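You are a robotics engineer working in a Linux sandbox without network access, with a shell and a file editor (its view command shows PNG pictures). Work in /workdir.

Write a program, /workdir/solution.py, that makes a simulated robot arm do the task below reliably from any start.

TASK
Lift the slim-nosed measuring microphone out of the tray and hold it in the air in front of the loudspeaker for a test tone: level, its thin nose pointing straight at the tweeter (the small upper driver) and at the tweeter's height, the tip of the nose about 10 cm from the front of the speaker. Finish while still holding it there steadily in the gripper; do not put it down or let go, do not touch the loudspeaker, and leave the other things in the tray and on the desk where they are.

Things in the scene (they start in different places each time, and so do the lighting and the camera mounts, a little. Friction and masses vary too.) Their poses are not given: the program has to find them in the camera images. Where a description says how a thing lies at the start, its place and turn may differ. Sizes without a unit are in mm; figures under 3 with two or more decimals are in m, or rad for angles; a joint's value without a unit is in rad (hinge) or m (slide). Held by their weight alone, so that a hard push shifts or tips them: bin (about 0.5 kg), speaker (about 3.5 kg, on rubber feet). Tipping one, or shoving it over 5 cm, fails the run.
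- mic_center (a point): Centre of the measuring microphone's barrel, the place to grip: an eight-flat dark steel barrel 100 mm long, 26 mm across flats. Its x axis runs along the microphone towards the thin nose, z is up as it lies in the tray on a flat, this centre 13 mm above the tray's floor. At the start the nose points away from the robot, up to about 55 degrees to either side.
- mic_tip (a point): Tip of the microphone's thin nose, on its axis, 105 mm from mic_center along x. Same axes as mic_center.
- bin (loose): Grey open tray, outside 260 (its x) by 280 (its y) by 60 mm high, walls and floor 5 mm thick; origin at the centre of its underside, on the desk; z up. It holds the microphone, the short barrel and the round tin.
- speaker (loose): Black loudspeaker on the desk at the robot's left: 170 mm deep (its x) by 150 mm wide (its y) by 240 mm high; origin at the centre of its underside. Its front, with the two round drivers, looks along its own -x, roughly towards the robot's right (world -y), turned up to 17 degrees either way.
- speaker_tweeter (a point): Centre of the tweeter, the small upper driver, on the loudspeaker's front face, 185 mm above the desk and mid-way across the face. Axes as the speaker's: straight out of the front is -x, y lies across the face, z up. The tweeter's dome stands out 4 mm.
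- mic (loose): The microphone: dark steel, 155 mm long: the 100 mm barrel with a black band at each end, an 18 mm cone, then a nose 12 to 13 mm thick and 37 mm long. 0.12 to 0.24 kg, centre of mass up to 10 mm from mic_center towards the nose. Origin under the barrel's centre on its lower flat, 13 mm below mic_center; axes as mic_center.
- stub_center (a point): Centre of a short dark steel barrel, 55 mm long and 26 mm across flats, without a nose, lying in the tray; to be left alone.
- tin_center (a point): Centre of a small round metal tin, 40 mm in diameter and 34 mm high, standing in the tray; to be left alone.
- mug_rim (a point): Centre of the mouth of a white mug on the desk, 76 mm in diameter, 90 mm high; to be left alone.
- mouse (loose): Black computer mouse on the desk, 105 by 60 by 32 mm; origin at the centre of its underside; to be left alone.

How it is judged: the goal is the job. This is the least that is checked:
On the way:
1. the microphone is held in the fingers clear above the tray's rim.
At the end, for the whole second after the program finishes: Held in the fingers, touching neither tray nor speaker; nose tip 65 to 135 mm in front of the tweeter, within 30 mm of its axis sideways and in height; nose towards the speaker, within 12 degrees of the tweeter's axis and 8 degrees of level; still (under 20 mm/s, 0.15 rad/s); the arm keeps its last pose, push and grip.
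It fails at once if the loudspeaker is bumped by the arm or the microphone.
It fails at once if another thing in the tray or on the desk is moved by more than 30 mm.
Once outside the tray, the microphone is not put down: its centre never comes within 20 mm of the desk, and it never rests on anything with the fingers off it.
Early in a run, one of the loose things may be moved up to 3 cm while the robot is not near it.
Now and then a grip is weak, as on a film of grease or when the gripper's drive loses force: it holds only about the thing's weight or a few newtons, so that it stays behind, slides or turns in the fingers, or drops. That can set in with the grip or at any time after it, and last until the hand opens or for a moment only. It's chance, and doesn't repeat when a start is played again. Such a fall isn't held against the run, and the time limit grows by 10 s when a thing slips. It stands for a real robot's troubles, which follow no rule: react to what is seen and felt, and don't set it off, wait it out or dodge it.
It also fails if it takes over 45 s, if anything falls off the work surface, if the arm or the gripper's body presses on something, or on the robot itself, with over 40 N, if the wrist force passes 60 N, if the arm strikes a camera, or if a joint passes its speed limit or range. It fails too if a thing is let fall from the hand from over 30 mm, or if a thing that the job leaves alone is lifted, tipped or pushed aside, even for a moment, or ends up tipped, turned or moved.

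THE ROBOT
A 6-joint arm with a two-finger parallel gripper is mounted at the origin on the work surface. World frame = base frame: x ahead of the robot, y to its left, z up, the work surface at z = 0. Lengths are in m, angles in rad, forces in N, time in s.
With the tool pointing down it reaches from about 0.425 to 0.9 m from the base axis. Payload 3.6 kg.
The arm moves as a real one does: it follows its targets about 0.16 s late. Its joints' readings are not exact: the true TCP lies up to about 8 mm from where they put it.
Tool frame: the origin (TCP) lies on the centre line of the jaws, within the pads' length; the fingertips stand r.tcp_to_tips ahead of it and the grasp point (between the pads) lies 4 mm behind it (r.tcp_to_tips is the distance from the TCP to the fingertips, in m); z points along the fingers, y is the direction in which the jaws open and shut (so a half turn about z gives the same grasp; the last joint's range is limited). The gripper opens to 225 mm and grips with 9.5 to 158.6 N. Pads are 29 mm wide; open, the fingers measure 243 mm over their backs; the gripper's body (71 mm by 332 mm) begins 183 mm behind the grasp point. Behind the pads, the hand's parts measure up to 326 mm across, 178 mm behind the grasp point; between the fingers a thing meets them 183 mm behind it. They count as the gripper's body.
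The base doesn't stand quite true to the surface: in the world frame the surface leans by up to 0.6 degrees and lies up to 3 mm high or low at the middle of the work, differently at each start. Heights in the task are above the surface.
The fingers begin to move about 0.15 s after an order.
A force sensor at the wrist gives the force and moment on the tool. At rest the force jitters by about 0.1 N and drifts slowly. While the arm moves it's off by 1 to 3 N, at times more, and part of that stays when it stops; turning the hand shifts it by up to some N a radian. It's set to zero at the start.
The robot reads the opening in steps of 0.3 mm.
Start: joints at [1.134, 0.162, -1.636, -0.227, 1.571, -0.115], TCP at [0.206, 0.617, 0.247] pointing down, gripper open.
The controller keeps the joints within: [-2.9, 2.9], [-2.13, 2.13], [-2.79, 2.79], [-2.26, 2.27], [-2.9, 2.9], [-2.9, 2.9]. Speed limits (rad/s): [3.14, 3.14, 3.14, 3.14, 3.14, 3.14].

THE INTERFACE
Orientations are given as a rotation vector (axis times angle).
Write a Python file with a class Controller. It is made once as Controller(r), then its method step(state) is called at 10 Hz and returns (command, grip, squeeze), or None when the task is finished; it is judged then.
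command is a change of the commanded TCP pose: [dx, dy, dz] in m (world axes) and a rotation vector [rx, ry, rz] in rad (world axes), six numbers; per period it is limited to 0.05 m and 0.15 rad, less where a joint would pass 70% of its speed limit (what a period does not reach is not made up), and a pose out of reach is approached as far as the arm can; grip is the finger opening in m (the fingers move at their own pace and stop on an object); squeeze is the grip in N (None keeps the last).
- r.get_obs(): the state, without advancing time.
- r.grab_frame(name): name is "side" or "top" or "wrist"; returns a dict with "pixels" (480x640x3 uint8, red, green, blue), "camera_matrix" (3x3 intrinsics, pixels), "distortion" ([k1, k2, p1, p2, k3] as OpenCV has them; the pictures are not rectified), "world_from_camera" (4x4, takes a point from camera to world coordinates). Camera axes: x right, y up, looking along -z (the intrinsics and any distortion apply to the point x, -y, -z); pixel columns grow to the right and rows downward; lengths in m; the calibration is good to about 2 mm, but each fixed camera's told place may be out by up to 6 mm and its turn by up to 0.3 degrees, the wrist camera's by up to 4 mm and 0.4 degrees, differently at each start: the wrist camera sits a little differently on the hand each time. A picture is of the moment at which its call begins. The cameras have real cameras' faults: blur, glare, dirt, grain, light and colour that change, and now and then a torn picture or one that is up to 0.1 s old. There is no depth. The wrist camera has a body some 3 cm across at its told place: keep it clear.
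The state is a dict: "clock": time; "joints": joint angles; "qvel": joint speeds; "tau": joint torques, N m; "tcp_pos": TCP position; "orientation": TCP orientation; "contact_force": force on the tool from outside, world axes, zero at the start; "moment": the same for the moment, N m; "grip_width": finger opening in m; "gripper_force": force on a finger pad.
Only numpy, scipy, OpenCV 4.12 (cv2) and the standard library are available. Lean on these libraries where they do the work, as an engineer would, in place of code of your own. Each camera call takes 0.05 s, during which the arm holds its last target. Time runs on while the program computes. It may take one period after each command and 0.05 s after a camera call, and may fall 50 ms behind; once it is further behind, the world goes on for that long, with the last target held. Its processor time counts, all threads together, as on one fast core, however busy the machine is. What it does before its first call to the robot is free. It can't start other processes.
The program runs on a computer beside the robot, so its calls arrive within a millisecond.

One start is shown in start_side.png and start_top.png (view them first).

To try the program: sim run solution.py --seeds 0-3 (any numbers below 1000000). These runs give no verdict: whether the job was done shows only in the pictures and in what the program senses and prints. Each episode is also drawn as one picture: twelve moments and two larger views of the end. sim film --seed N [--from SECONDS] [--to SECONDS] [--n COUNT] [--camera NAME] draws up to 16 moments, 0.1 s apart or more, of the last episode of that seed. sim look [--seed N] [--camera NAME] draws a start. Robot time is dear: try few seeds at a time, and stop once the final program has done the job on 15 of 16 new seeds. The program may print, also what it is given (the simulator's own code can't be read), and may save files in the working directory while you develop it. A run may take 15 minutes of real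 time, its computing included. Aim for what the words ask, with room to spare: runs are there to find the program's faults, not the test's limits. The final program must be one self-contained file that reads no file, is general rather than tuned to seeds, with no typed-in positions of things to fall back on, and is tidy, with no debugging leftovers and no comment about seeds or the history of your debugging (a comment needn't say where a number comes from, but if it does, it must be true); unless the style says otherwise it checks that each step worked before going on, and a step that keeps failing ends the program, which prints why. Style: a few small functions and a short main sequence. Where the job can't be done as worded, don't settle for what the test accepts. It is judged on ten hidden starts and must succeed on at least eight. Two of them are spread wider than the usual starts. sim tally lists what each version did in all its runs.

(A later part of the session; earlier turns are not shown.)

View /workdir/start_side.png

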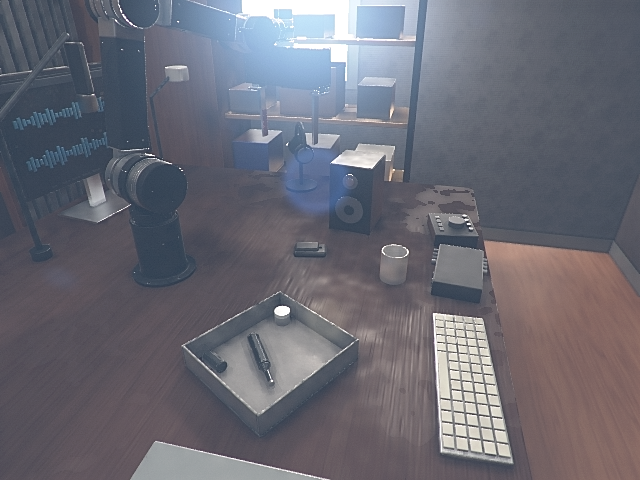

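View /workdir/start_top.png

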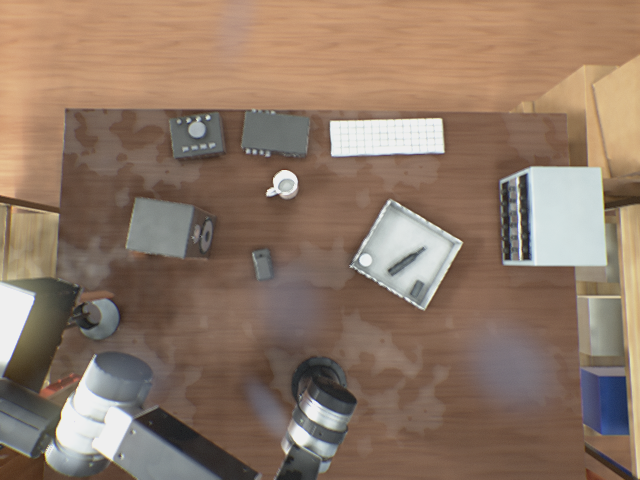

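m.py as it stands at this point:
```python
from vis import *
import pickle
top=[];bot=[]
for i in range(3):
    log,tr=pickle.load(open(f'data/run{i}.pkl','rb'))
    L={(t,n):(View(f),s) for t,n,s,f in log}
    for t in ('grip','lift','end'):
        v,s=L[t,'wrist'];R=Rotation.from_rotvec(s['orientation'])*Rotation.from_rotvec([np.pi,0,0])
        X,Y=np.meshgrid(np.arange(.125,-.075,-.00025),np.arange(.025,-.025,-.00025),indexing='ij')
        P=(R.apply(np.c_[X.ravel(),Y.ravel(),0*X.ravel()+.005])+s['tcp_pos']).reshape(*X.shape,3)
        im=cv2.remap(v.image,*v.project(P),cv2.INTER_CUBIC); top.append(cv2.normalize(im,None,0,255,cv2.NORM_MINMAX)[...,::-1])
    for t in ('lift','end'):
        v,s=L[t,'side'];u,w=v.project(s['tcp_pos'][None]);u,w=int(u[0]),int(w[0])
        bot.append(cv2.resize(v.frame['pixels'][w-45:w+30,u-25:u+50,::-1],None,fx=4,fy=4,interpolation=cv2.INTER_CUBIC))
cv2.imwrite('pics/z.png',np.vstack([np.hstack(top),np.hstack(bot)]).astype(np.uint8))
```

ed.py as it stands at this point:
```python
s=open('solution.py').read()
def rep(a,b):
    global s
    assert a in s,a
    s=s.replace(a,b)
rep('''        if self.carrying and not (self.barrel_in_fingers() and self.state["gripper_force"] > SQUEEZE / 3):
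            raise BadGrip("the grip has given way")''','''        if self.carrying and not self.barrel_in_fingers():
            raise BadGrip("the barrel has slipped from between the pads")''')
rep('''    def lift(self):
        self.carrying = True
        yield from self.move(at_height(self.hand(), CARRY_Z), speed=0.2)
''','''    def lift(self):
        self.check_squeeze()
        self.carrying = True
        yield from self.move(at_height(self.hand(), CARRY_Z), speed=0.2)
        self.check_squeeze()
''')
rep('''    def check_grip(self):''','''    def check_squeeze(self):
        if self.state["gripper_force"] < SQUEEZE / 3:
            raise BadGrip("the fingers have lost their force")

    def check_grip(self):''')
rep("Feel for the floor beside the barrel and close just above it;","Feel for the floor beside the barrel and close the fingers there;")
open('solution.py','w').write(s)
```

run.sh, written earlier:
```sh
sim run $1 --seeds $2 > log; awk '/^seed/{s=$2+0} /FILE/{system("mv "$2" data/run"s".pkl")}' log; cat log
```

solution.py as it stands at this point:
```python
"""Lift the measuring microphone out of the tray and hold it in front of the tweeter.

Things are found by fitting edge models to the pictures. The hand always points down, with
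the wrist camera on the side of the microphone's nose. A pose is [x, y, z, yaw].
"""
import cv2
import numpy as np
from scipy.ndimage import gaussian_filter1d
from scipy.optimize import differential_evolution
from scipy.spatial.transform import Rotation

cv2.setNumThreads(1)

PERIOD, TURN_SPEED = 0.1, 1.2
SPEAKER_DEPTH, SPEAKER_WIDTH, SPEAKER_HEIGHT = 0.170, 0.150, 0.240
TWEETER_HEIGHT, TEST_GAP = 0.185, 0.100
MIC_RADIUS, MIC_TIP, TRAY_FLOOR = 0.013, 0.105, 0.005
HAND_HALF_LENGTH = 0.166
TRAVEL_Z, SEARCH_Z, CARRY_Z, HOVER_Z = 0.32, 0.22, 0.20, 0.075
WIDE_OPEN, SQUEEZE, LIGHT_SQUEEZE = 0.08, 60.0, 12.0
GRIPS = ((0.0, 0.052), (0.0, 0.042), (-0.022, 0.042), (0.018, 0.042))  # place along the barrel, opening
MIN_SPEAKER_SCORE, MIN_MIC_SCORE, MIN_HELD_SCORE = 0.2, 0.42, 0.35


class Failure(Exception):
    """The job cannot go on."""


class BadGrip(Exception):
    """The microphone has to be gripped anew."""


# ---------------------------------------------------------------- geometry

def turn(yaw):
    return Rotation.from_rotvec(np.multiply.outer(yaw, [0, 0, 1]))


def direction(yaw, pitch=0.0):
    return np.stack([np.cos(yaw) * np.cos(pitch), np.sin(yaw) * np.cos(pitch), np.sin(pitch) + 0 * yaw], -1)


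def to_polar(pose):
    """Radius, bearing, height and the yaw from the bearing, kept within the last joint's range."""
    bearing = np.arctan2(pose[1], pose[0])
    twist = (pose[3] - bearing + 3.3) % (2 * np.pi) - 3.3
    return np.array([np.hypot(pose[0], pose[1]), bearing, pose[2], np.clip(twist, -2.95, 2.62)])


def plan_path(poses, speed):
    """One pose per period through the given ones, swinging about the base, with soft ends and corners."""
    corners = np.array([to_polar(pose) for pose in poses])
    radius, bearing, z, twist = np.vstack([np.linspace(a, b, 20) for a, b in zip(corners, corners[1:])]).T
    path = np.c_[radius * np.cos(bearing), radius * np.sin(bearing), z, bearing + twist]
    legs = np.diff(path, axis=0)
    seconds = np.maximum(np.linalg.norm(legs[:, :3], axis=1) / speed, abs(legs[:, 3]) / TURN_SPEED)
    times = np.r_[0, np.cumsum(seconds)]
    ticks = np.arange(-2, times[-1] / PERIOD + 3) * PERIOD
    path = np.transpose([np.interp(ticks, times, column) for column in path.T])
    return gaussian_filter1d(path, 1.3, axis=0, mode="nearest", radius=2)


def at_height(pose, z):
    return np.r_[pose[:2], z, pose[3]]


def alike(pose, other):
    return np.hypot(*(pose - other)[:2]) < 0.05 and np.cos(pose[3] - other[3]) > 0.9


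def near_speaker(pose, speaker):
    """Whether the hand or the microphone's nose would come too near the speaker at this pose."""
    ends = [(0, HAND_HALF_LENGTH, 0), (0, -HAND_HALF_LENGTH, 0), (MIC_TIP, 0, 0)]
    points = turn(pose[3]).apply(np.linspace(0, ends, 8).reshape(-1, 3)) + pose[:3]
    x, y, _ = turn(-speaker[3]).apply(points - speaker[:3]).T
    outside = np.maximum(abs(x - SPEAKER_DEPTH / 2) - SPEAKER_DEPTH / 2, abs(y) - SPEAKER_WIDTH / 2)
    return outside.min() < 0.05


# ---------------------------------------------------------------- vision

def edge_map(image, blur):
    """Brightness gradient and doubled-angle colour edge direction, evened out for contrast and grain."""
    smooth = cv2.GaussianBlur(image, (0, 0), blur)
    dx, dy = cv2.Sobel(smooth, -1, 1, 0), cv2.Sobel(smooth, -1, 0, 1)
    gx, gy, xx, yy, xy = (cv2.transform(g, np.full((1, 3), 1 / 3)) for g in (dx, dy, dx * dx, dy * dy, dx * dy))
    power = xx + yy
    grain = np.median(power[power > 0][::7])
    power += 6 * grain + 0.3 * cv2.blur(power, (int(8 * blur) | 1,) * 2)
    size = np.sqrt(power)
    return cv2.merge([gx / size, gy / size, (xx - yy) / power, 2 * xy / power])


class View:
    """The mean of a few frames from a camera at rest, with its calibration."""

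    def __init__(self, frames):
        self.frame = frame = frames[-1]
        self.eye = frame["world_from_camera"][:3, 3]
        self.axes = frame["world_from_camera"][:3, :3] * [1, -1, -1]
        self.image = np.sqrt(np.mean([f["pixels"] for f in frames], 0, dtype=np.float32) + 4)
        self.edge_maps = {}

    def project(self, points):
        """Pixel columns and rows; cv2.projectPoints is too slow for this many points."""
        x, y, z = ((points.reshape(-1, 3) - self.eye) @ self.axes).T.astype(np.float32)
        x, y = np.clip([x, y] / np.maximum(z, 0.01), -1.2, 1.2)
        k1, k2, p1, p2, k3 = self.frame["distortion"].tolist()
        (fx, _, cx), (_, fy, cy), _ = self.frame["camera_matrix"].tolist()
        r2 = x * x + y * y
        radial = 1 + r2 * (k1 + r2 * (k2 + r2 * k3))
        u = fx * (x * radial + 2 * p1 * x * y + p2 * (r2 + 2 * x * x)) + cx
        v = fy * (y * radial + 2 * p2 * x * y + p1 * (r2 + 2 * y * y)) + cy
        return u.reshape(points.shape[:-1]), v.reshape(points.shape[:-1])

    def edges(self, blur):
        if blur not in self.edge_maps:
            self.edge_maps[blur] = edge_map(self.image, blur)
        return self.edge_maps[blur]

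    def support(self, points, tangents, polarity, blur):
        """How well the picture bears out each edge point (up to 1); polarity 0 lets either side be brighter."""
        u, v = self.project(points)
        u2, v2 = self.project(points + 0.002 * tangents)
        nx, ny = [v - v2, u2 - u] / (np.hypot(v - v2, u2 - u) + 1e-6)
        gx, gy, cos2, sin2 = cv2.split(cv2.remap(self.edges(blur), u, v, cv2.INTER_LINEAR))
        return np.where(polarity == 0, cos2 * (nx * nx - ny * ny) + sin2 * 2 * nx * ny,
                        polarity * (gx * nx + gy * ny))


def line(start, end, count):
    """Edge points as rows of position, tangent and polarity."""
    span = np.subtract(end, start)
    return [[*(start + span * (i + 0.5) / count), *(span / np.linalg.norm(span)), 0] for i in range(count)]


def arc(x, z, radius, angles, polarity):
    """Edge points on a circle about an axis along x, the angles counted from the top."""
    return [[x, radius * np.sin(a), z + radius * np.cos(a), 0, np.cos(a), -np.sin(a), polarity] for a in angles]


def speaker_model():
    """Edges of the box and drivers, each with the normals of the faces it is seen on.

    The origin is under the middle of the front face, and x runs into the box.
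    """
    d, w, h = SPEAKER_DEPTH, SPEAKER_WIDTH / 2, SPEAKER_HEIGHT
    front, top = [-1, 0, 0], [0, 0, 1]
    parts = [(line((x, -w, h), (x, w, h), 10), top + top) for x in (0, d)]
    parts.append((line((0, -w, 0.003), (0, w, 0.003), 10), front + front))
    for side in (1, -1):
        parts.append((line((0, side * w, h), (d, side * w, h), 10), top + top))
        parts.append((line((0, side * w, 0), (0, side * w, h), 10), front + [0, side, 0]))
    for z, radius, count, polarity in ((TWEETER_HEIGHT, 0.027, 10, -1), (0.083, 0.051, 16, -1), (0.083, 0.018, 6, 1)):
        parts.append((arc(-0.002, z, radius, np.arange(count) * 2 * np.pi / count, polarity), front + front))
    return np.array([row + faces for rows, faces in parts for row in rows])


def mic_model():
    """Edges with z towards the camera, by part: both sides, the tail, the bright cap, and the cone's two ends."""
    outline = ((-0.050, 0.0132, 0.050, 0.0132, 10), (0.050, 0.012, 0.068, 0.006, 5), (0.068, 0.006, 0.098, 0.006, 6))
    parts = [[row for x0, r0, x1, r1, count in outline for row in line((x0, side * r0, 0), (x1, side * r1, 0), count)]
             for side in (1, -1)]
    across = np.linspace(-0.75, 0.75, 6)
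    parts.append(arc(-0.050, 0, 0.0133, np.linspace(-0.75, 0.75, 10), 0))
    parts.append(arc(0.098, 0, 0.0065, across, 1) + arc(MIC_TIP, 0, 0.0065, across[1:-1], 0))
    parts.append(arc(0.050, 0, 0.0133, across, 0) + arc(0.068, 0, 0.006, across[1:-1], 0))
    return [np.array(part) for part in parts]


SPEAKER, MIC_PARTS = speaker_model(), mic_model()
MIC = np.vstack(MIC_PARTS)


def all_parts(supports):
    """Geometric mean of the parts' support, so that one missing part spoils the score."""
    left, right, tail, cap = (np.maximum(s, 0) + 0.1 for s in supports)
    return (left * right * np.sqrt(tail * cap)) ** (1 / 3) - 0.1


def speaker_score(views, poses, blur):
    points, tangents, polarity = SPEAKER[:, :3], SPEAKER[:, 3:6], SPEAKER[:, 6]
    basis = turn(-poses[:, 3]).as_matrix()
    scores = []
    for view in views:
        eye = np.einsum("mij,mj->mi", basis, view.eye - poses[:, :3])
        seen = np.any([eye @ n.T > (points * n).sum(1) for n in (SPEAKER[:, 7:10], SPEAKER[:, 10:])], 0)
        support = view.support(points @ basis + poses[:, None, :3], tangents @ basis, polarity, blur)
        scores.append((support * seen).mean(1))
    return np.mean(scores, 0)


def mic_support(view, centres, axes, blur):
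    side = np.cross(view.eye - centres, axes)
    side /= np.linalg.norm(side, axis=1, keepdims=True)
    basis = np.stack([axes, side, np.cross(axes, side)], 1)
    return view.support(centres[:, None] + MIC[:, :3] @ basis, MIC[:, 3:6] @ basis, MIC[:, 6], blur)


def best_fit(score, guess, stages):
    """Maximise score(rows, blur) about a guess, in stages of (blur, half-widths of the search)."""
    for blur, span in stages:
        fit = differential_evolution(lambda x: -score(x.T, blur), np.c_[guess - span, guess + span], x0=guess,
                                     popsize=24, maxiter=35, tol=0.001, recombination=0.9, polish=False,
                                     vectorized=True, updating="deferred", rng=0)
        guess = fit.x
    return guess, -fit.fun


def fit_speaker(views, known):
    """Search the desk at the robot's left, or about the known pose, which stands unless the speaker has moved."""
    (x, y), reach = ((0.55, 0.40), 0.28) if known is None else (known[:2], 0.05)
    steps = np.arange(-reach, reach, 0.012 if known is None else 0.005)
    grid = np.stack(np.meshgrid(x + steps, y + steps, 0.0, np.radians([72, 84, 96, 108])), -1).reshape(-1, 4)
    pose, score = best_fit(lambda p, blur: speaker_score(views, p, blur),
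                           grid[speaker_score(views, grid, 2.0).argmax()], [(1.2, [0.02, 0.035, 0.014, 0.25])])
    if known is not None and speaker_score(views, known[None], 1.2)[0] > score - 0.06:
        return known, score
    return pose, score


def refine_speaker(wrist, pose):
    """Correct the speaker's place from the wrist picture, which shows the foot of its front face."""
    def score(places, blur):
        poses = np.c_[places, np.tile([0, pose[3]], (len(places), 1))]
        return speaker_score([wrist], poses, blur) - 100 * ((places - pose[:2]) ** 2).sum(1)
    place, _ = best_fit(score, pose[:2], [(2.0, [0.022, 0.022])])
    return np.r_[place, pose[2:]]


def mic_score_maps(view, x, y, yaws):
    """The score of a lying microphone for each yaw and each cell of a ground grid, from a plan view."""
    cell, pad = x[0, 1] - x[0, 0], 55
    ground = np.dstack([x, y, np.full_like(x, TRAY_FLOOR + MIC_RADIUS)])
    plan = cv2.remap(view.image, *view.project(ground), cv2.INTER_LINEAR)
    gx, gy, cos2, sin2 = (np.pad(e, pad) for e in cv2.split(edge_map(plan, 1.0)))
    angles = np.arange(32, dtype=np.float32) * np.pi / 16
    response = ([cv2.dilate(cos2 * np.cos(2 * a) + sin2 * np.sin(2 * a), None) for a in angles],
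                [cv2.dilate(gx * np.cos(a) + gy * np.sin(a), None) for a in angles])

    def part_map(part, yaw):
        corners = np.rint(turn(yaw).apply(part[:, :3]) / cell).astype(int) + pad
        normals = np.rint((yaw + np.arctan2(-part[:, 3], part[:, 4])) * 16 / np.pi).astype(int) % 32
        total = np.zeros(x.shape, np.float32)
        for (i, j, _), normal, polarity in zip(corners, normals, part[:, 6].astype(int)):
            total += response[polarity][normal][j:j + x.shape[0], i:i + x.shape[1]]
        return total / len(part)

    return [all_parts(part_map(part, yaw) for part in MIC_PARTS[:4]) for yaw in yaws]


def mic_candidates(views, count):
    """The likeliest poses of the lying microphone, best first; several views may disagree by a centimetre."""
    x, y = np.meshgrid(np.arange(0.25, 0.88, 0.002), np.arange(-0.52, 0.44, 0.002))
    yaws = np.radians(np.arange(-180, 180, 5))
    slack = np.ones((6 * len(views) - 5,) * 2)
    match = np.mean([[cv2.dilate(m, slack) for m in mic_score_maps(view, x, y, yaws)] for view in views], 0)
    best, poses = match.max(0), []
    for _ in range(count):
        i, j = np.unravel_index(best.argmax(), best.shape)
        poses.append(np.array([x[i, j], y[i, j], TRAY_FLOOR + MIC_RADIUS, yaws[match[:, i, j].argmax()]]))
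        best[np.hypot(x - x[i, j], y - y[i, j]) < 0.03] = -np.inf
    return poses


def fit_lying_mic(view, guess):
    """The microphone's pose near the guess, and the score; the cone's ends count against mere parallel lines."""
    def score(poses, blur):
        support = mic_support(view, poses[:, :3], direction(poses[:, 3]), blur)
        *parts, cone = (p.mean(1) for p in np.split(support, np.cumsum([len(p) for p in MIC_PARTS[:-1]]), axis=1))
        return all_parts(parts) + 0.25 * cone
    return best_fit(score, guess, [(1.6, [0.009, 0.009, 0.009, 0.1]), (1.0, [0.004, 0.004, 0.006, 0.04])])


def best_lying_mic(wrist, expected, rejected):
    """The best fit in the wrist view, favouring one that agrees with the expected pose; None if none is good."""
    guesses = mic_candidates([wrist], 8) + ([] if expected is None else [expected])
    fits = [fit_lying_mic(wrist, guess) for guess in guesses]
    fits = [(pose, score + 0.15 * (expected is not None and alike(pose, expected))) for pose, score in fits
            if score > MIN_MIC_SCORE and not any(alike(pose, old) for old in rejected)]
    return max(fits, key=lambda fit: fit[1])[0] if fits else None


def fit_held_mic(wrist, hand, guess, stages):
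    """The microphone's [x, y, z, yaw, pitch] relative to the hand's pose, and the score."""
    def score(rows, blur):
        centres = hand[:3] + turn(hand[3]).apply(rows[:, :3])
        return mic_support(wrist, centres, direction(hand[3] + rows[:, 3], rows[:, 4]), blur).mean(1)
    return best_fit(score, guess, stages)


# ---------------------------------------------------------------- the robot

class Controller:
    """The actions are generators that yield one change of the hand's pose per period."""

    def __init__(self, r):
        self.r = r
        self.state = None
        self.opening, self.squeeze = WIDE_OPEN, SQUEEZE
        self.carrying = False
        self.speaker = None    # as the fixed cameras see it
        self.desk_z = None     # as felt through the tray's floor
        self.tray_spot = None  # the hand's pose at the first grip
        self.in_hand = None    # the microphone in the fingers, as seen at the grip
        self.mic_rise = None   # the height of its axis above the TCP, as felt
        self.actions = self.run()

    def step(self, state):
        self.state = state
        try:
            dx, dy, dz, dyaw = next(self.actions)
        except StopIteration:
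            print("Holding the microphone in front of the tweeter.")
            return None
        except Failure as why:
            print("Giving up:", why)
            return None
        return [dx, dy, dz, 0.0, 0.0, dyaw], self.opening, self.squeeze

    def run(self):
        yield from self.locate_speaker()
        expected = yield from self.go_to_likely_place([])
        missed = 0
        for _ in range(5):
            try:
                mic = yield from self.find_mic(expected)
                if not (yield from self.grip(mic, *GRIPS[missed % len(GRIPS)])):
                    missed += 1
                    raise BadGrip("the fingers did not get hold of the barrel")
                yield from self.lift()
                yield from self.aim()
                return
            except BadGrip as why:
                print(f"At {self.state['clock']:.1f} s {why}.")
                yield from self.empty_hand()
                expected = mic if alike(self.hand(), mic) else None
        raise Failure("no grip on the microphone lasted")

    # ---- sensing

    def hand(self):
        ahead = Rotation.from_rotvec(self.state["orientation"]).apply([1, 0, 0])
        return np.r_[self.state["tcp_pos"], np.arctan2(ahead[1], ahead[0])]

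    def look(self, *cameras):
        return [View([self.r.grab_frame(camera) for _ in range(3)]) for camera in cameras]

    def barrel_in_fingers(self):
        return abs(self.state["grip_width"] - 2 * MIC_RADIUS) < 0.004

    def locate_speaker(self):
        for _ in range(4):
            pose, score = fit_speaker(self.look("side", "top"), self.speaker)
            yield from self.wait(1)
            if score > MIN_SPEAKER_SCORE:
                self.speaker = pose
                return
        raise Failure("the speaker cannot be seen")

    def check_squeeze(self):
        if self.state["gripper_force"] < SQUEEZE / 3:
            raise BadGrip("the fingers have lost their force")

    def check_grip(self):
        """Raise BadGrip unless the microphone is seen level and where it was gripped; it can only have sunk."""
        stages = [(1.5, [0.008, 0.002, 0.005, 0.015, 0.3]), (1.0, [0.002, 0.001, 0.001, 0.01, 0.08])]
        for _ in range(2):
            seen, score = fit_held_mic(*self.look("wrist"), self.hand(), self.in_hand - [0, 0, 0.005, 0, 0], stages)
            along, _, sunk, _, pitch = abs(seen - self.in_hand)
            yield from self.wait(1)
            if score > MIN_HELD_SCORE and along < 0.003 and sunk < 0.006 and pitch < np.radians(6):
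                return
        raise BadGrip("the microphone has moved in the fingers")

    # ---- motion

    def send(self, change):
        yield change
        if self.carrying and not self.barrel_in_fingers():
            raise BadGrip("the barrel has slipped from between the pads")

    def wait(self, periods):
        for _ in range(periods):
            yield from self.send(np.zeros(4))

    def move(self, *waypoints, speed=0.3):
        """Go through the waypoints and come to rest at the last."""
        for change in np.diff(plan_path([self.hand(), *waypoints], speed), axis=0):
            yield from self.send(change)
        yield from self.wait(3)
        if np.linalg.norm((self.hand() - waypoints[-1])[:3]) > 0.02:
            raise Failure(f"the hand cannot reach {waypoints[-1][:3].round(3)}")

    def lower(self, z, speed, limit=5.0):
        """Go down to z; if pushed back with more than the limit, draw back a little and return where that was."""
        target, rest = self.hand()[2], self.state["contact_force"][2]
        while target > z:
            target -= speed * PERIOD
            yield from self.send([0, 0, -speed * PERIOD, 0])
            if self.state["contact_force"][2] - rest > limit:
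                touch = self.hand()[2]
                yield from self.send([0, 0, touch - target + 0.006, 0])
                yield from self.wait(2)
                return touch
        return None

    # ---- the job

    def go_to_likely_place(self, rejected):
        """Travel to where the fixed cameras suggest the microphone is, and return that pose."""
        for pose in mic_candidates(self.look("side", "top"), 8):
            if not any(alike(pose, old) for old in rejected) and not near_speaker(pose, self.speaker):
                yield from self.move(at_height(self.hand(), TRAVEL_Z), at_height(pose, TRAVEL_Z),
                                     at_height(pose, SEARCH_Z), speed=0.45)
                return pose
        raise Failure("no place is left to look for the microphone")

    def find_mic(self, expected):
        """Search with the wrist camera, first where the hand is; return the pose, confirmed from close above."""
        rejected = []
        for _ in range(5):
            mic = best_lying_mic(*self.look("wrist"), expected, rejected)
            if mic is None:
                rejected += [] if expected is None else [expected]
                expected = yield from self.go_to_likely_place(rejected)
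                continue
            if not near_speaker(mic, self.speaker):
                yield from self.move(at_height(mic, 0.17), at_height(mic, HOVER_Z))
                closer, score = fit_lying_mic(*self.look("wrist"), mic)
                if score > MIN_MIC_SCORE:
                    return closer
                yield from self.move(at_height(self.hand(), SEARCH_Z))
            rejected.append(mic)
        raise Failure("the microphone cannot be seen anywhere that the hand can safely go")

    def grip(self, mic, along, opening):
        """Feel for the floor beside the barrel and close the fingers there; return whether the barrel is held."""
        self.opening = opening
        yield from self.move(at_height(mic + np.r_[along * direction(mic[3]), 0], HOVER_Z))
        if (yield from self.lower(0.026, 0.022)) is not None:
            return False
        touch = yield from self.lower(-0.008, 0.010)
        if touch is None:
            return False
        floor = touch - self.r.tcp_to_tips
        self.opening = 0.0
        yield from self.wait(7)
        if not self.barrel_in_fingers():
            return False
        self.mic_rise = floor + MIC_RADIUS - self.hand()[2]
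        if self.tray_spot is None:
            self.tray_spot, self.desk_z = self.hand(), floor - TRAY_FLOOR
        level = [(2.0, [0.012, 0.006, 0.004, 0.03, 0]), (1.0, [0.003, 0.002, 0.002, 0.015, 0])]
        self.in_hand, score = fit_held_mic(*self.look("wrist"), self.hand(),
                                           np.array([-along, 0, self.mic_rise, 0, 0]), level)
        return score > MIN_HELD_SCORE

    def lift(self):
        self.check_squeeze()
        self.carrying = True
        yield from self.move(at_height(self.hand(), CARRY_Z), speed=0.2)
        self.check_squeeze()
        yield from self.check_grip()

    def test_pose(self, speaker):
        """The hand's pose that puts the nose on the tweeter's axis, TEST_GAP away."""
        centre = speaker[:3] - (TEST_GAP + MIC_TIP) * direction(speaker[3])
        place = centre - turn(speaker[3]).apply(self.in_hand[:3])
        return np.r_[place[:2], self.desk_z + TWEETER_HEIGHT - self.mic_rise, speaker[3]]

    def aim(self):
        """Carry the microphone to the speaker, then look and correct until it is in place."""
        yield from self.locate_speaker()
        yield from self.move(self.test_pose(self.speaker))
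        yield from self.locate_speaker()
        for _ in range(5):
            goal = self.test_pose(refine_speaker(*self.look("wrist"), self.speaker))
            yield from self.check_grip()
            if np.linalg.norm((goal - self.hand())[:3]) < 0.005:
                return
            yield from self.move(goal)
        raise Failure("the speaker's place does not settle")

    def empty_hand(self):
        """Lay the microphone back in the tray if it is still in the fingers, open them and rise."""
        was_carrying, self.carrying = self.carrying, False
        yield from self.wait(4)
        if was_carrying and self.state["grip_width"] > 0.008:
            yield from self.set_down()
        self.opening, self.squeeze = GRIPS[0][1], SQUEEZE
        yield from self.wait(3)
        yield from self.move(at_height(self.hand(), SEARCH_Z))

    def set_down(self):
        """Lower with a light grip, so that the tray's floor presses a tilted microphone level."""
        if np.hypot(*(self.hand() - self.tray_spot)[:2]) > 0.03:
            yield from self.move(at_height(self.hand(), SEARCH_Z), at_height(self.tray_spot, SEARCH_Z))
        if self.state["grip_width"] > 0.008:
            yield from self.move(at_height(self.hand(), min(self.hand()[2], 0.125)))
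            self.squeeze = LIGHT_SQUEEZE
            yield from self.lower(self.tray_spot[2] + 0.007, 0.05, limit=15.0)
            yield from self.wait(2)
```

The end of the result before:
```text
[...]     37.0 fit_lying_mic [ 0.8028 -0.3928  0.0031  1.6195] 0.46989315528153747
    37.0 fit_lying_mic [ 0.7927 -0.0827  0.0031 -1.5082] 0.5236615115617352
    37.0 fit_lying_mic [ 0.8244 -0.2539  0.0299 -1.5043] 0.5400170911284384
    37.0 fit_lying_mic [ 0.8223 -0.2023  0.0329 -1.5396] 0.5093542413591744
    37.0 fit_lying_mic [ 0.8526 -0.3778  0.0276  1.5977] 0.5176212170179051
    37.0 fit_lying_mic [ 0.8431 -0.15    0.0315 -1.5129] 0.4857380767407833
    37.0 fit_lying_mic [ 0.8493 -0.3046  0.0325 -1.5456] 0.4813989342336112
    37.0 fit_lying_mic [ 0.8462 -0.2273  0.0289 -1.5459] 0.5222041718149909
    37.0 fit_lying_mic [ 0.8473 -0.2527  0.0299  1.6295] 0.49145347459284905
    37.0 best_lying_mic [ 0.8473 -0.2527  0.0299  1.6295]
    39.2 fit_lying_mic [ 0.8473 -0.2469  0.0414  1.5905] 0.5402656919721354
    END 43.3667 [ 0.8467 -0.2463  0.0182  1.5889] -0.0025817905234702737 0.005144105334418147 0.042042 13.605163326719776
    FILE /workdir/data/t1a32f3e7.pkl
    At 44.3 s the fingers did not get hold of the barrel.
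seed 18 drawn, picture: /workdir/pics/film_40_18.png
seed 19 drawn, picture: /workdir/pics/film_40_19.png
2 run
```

```bash
cd /workdir; cat > m.py <<'E'
import pickle,cv2,numpy as np
rows=[]
for i in (18,19):
    log,tr=pickle.load(open(f'data/run{i}.pkl','rb'))
    w=[f['pixels'][...,::-1] for t,n,s,f in log if n=='wrist' and t>19]
    rows.append(np.hstack(w[:3]))
cv2.imwrite('pics/z.png',np.vstack(rows))
E
python3 m.py; sim film --seed 18 --from 17.3 --to 18.5 --n 8 --camera side
```

View /workdir/pics/z.png

View /workdir/pics/film_40_19.png

View /workdir/pics/film_40_18.png

```text
picture: /workdir/pics/part_2_18.png
```

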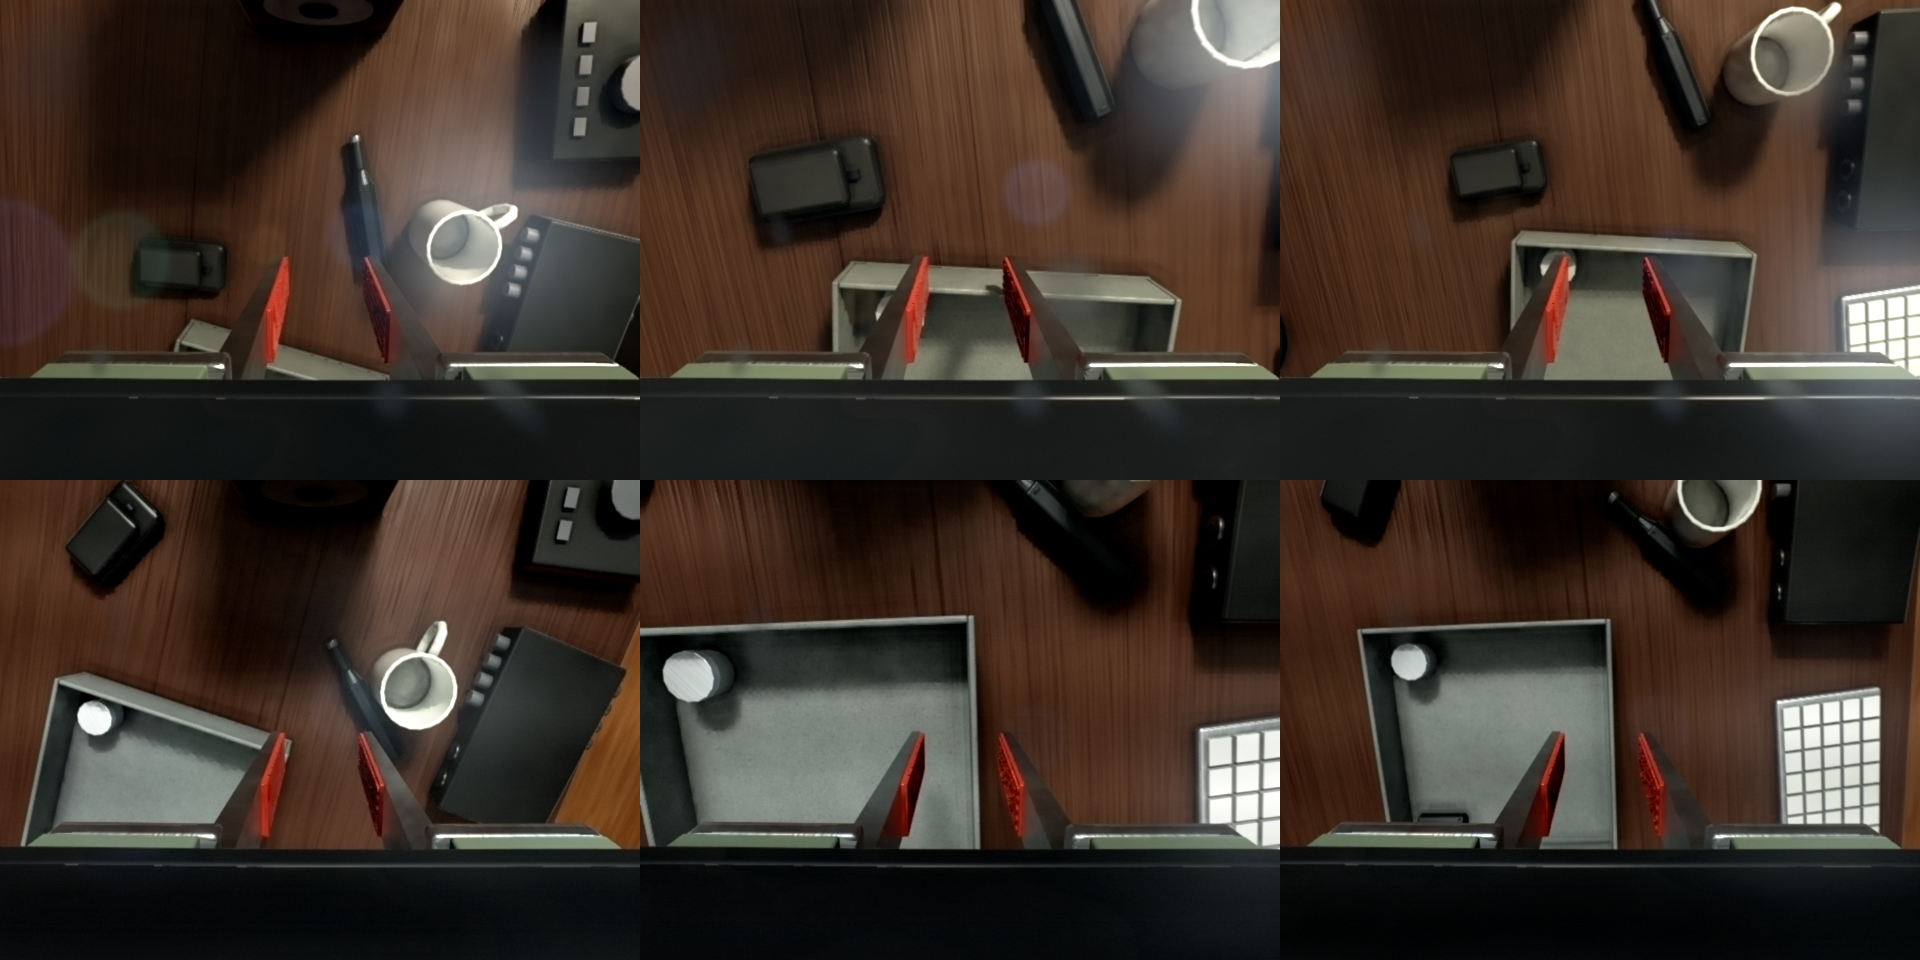

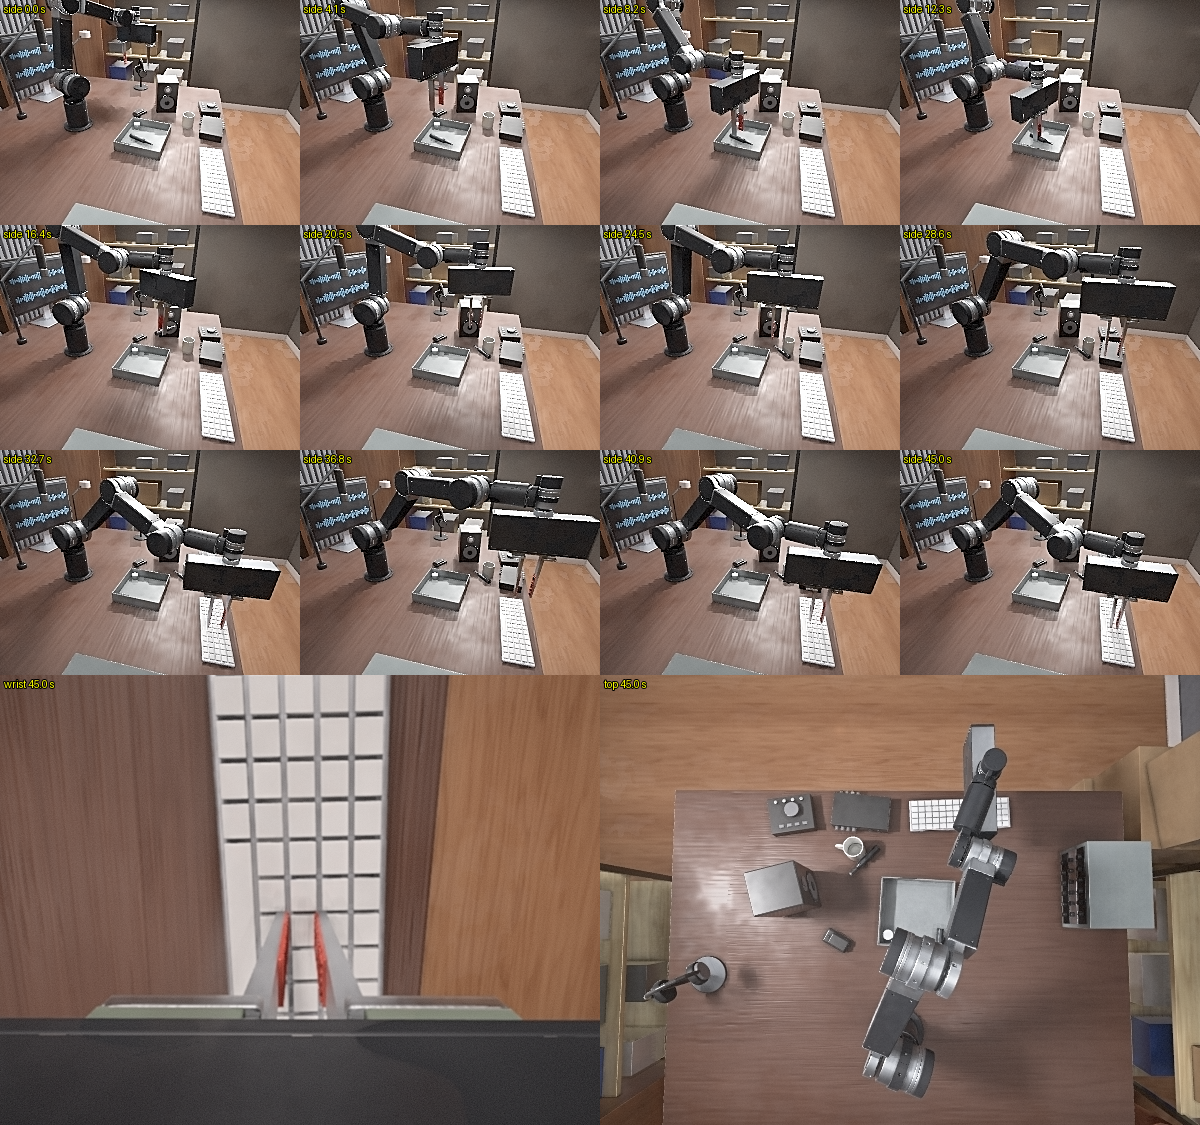

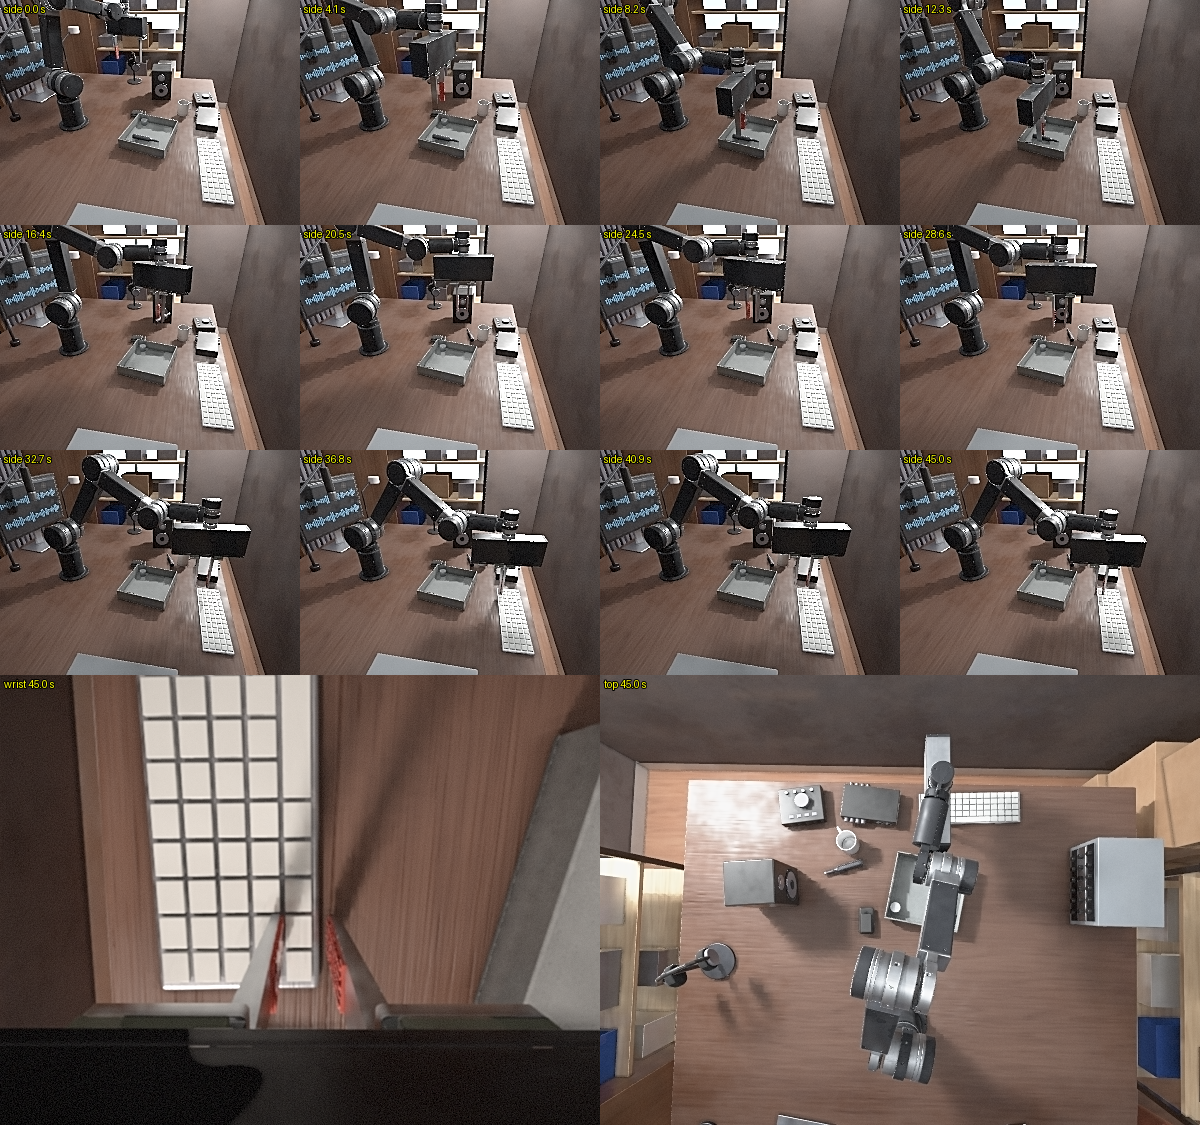

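```bash
cd /workdir; cat > ed.py <<'E'
s=open('solution.py').read()
def rep(a,b):
    global s
    assert a in s,a
    s=s.replace(a,b)
rep('''        yield from self.move(at_height(self.hand(), SEARCH_Z))

    def set_down''','''        yield from self.move(at_height(self.hand(), 0.17), vantage(self.hand()))

    def set_down''')
rep('''def alike(''','''def vantage(pose):
    """A pose from which the wrist camera sees the given place ahead of the fingers."""
    place = pose[:2] - 0.08 * direction(pose[3])[:2]
    return np.r_[place * max(1, MIN_RADIUS / np.hypot(*place)), SEARCH_Z, pose[3]]


def alike(''')
rep('HAND_HALF_LENGTH = 0.166','HAND_HALF_LENGTH, MIN_RADIUS = 0.166, 0.39')
open('solution.py','w').write(s)
E
python3 ed.py
cat >> inj_drop.txt <<'E'
_E=Controller
class Controller(_E):
    def find_mic(s,e):
        if s.n and STOP:
            s.look('wrist','side','top'); raise Failure('data')
        return (yield from _E.find_mic(s,e))
E
for p in "20 1.0" "21 1.4" "22 1.8" "23 2.6" "24 3.0" "25 2.2"; do set -- $p; (cat solution.py harness.txt inj_drop.txt; echo "DELAY=$2;STOP=1") > dev_drop.py; sh run.sh dev_drop.py $1 | grep -E "^seed .*:|At |best_|END|Giv|peaks"; done
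cat > m.py <<'E'
import pickle,cv2,numpy as np
w=[]
for i in range(20,26):
    log,tr=pickle.load(open(f'data/run{i}.pkl','rb'))
    w.append(log[-3][3]['pixels'][...,::-1])
cv2.imwrite('pics/z.png',np.vstack([np.hstack(w[:3]),np.hstack(w[3:])]))
E
python3 m.py
```

View /workdir/pics/z.png

```text
seed 20: ran (30.68 s, 2.13 s of it while the program computed)
  peaks (forces smoothed over 0.04 s; joint_speed as a share of its limit): {'wrist_N': 24.5, 'joint_speed': 0.39}
    4.7 best_lying_mic [ 0.4412 -0.1369  0.0227  1.0434]
    At 12.4 s the fingers have lost their force.
    14.9 best_lying_mic [ 0.4477 -0.1408  0.0224  1.0418]
    At 26.7 s the barrel has slipped from between the pads.
    Giving up: data
    END 28.4833 [0.451  0.0402 0.2188 1.3188] -0.0006539108973312542 0.004969945133200589 0.052052 0.0
seed 20 drawn, picture: /workdir/pics/film_41_20.png
seed 21: ran (20.76 s, 1.46 s of it while the program computed)
  peaks (forces smoothed over 0.04 s; joint_speed as a share of its limit): {'wrist_N': 22.31, 'joint_speed': 0.28}
    4.7 best_lying_mic [ 0.56   -0.2145  0.0159 -1.4684]
    At 16.8 s the barrel has slipped from between the pads.
    Giving up: data
    END 18.5583 [0.4394 0.0529 0.2199 0.3264] 0.00019241643489934044 0.005190579484312018 0.052052 0.0
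seed 21 drawn, picture: /workdir/pics/film_42_21.png
seed 22: ran (21.74 s, 1.64 s of it while the program computed)
  peaks (forces smoothed over 0.04 s; joint_speed as a share of its limit): {'wrist_N': 26.31, 'joint_speed': 0.34}
    4.7 best_lying_mic [ 0.4366 -0.172   0.0163  0.6258]
    At 17.7 s the barrel has slipped from between the pads.
    Giving up: data
    END 19.5417 [0.5389 0.1184 0.2197 1.8128] -0.0025259963481184975 0.005168951286657106 0.052052 0.0
seed 22 drawn, picture: /workdir/pics/film_43_22.png
seed 23: ran (22.11 s, 1.46 s of it while the program computed)
  peaks (forces smoothed over 0.04 s; joint_speed as a share of its limit): {'wrist_N': 17.7, 'joint_speed': 0.33}
    4.2 best_lying_mic [ 0.5858 -0.0451  0.0219 -0.2168]
    At 18.1 s the microphone has moved in the fingers.
    Giving up: data
    END 19.9083 [0.6213 0.0258 0.2198 1.7174] 0.0012711350289622654 0.005066738279855081 0.052052 0.0
seed 23 drawn, picture: /workdir/pics/film_44_23.png
seed 24: ran (22.72 s, 1.62 s of it while the program computed)
  peaks (forces smoothed over 0.04 s; joint_speed as a share of its limit): {'wrist_N': 20.49, 'joint_speed': 0.32}
    4.4 best_lying_mic [ 0.4974 -0.0423  0.0257 -0.7656]
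    At 18.7 s the barrel has slipped from between the pads.
    Giving up: data
    END 20.525 [0.3864 0.0491 0.2196 1.3968] -0.0014144533413415422 0.005084263543777681 0.052052 0.0
seed 24 drawn, picture: /workdir/pics/film_45_24.png
seed 25: ran (22.23 s, 1.58 s of it while the program computed)
  peaks (forces smoothed over 0.04 s; joint_speed as a share of its limit): {'wrist_N': 16.5, 'joint_speed': 0.3}
    4.7 best_lying_mic [ 0.5084 -0.1832  0.0197  0.0887]
    At 18.2 s the microphone has moved in the fingers.
    Giving up: data
    END 20.0333 [0.5651 0.0881 0.2197 1.4886] -0.0011371293483557485 0.005097789705244816 0.052052 0.0
seed 25 drawn, picture: /workdir/pics/film_46_25.png
```

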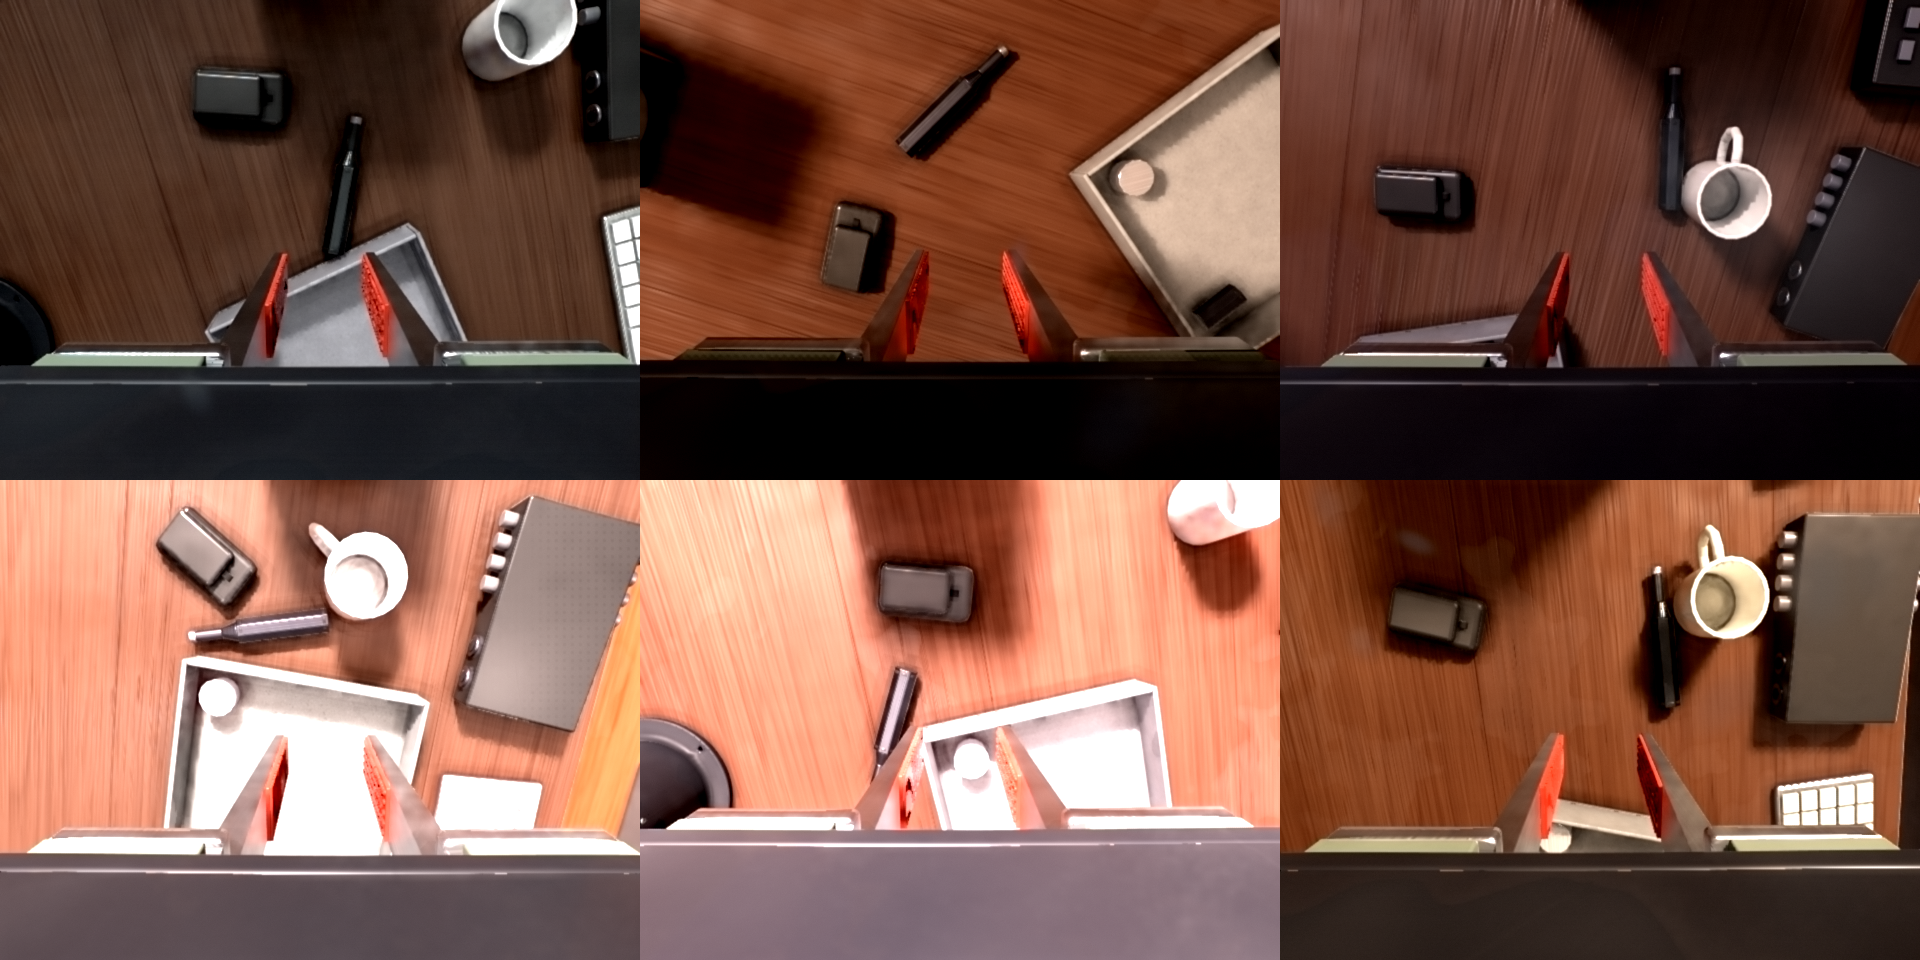

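```bash
cd /workdir; cat > t11.py <<'E'
import solution as S
from solution import *
import pickle,sys
from multiprocessing import Pool
np.set_printoptions(precision=2,suppress=True,linewidth=200)
def ground(v,u,w,z=.013):
    K=v.frame['camera_matrix'];p=cv2.undistortPoints(np.array([[[u,w]]],float),K,v.frame['distortion'])[0,0];d=v.axes@np.r_[p,1];return v.eye+d*(z-v.eye[2])/d[2]
C=[]
for i,(a,b) in {20:((335,253),(357,116)),21:((266,150),(365,48)),22:((390,210),(395,68)),23:((327,142),(189,156)),25:((386,230),(377,87))}.items():
    f=pickle.load(open(f'data/run{i}.pkl','rb'))[0][-3][3];v=View([f]);A,B=ground(v,*a),ground(v,*b);d=(B-A)/np.linalg.norm(B-A)
    C.append((f'drop{i}',f,np.r_[B-.105*d,np.arctan2(d[1],d[0])]))
for i in range(6,26):
    log,tr=pickle.load(open(f'data/run{i}.pkl','rb'));W=[l for l in log if l[1]=='wrist'];s=W[2][2];R=Rotation.from_rotvec(s['orientation']).apply([1,0,0])
    C.append((f'tray{i}',W[0][3],np.r_[s['tcp_pos'][:2],.018,np.arctan2(R[1],R[0])]))
em=S.edge_map
def job(a):
    (name,f,truth),(k,power)=a
    v=View([f]);im=(v.image**2)**power if power else np.log(v.image**2+4)
    m=im.mean(2,keepdims=True);v.image=(m+k*(im-m)).astype(np.float32)
    F=[fit_lying_mic(v,g) for g in mic_candidates([v],8)]
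    ok=lambda p:np.hypot(*(p-truth)[:2])<.008 and np.cos(p[3]-truth[3])>.99
    return max([s for p,s in F if ok(p)]+[0]),max([s for p,s in F if not ok(p) and p[0]<.72]+[0])
if __name__=='__main__':
    with Pool(4) as P:
        for cfg in eval(sys.argv[1]):
            r=np.array(P.map(job,[(c,cfg) for c in C]));print(cfg,'min margin %.2f mean %.2f'%((r[:,0]-r[:,1]).min(),(r[:,0]-r[:,1]).mean()));print(r.T)
E
python3 t11.py "[(1,.5),(3,.5),(1,0),(3,0)]"
```

```text
(1, 0.5) min margin -0.45 mean 0.16
[[0.55 0.53 0.56 0.54 0.   0.55 0.74 0.81 0.76 0.7  0.79 0.7  0.72 0.56 0.66 0.69 0.71 0.44 0.68 0.7  0.65 0.64 0.68 0.63 0.6 ]
 [0.5  0.47 0.41 0.43 0.45 0.53 0.47 0.48 0.47 0.46 0.51 0.4  0.44 0.44 0.42 0.6  0.38 0.46 0.5  0.49 0.48 0.47 0.45 0.49 0.46]]
(3, 0.5) min margin -0.43 mean 0.16
[[0.54 0.56 0.6  0.64 0.   0.52 0.72 0.79 0.76 0.68 0.78 0.68 0.71 0.55 0.66 0.68 0.69 0.41 0.66 0.7  0.63 0.62 0.66 0.6  0.59]
 [0.5  0.45 0.36 0.45 0.43 0.51 0.45 0.46 0.46 0.45 0.5  0.4  0.42 0.44 0.43 0.59 0.39 0.42 0.48 0.5  0.47 0.45 0.43 0.46 0.45]]
(1, 0) min margin -0.47 mean 0.12
[[0.56 0.   0.57 0.59 0.   0.51 0.72 0.78 0.77 0.68 0.78 0.66 0.71 0.54 0.63 0.69 0.7  0.   0.65 0.7  0.64 0.62 0.66 0.61 0.6 ]
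 [0.47 0.47 0.42 0.44 0.45 0.51 0.43 0.47 0.48 0.46 0.5  0.4  0.47 0.41 0.42 0.59 0.39 0.43 0.51 0.49 0.44 0.45 0.44 0.47 0.46]]
(3, 0) min margin -0.42 mean 0.13
[[0.55 0.55 0.59 0.64 0.   0.48 0.68 0.74 0.76 0.65 0.77 0.61 0.69 0.49 0.61 0.68 0.66 0.   0.62 0.7  0.6  0.59 0.62 0.55 0.57]
 [0.5  0.44 0.43 0.42 0.42 0.48 0.46 0.43 0.47 0.43 0.49 0.39 0.42 0.4  0.46 0.57 0.4  0.39 0.48 0.48 0.46 0.41 0.4  0.4  0.44]]
```

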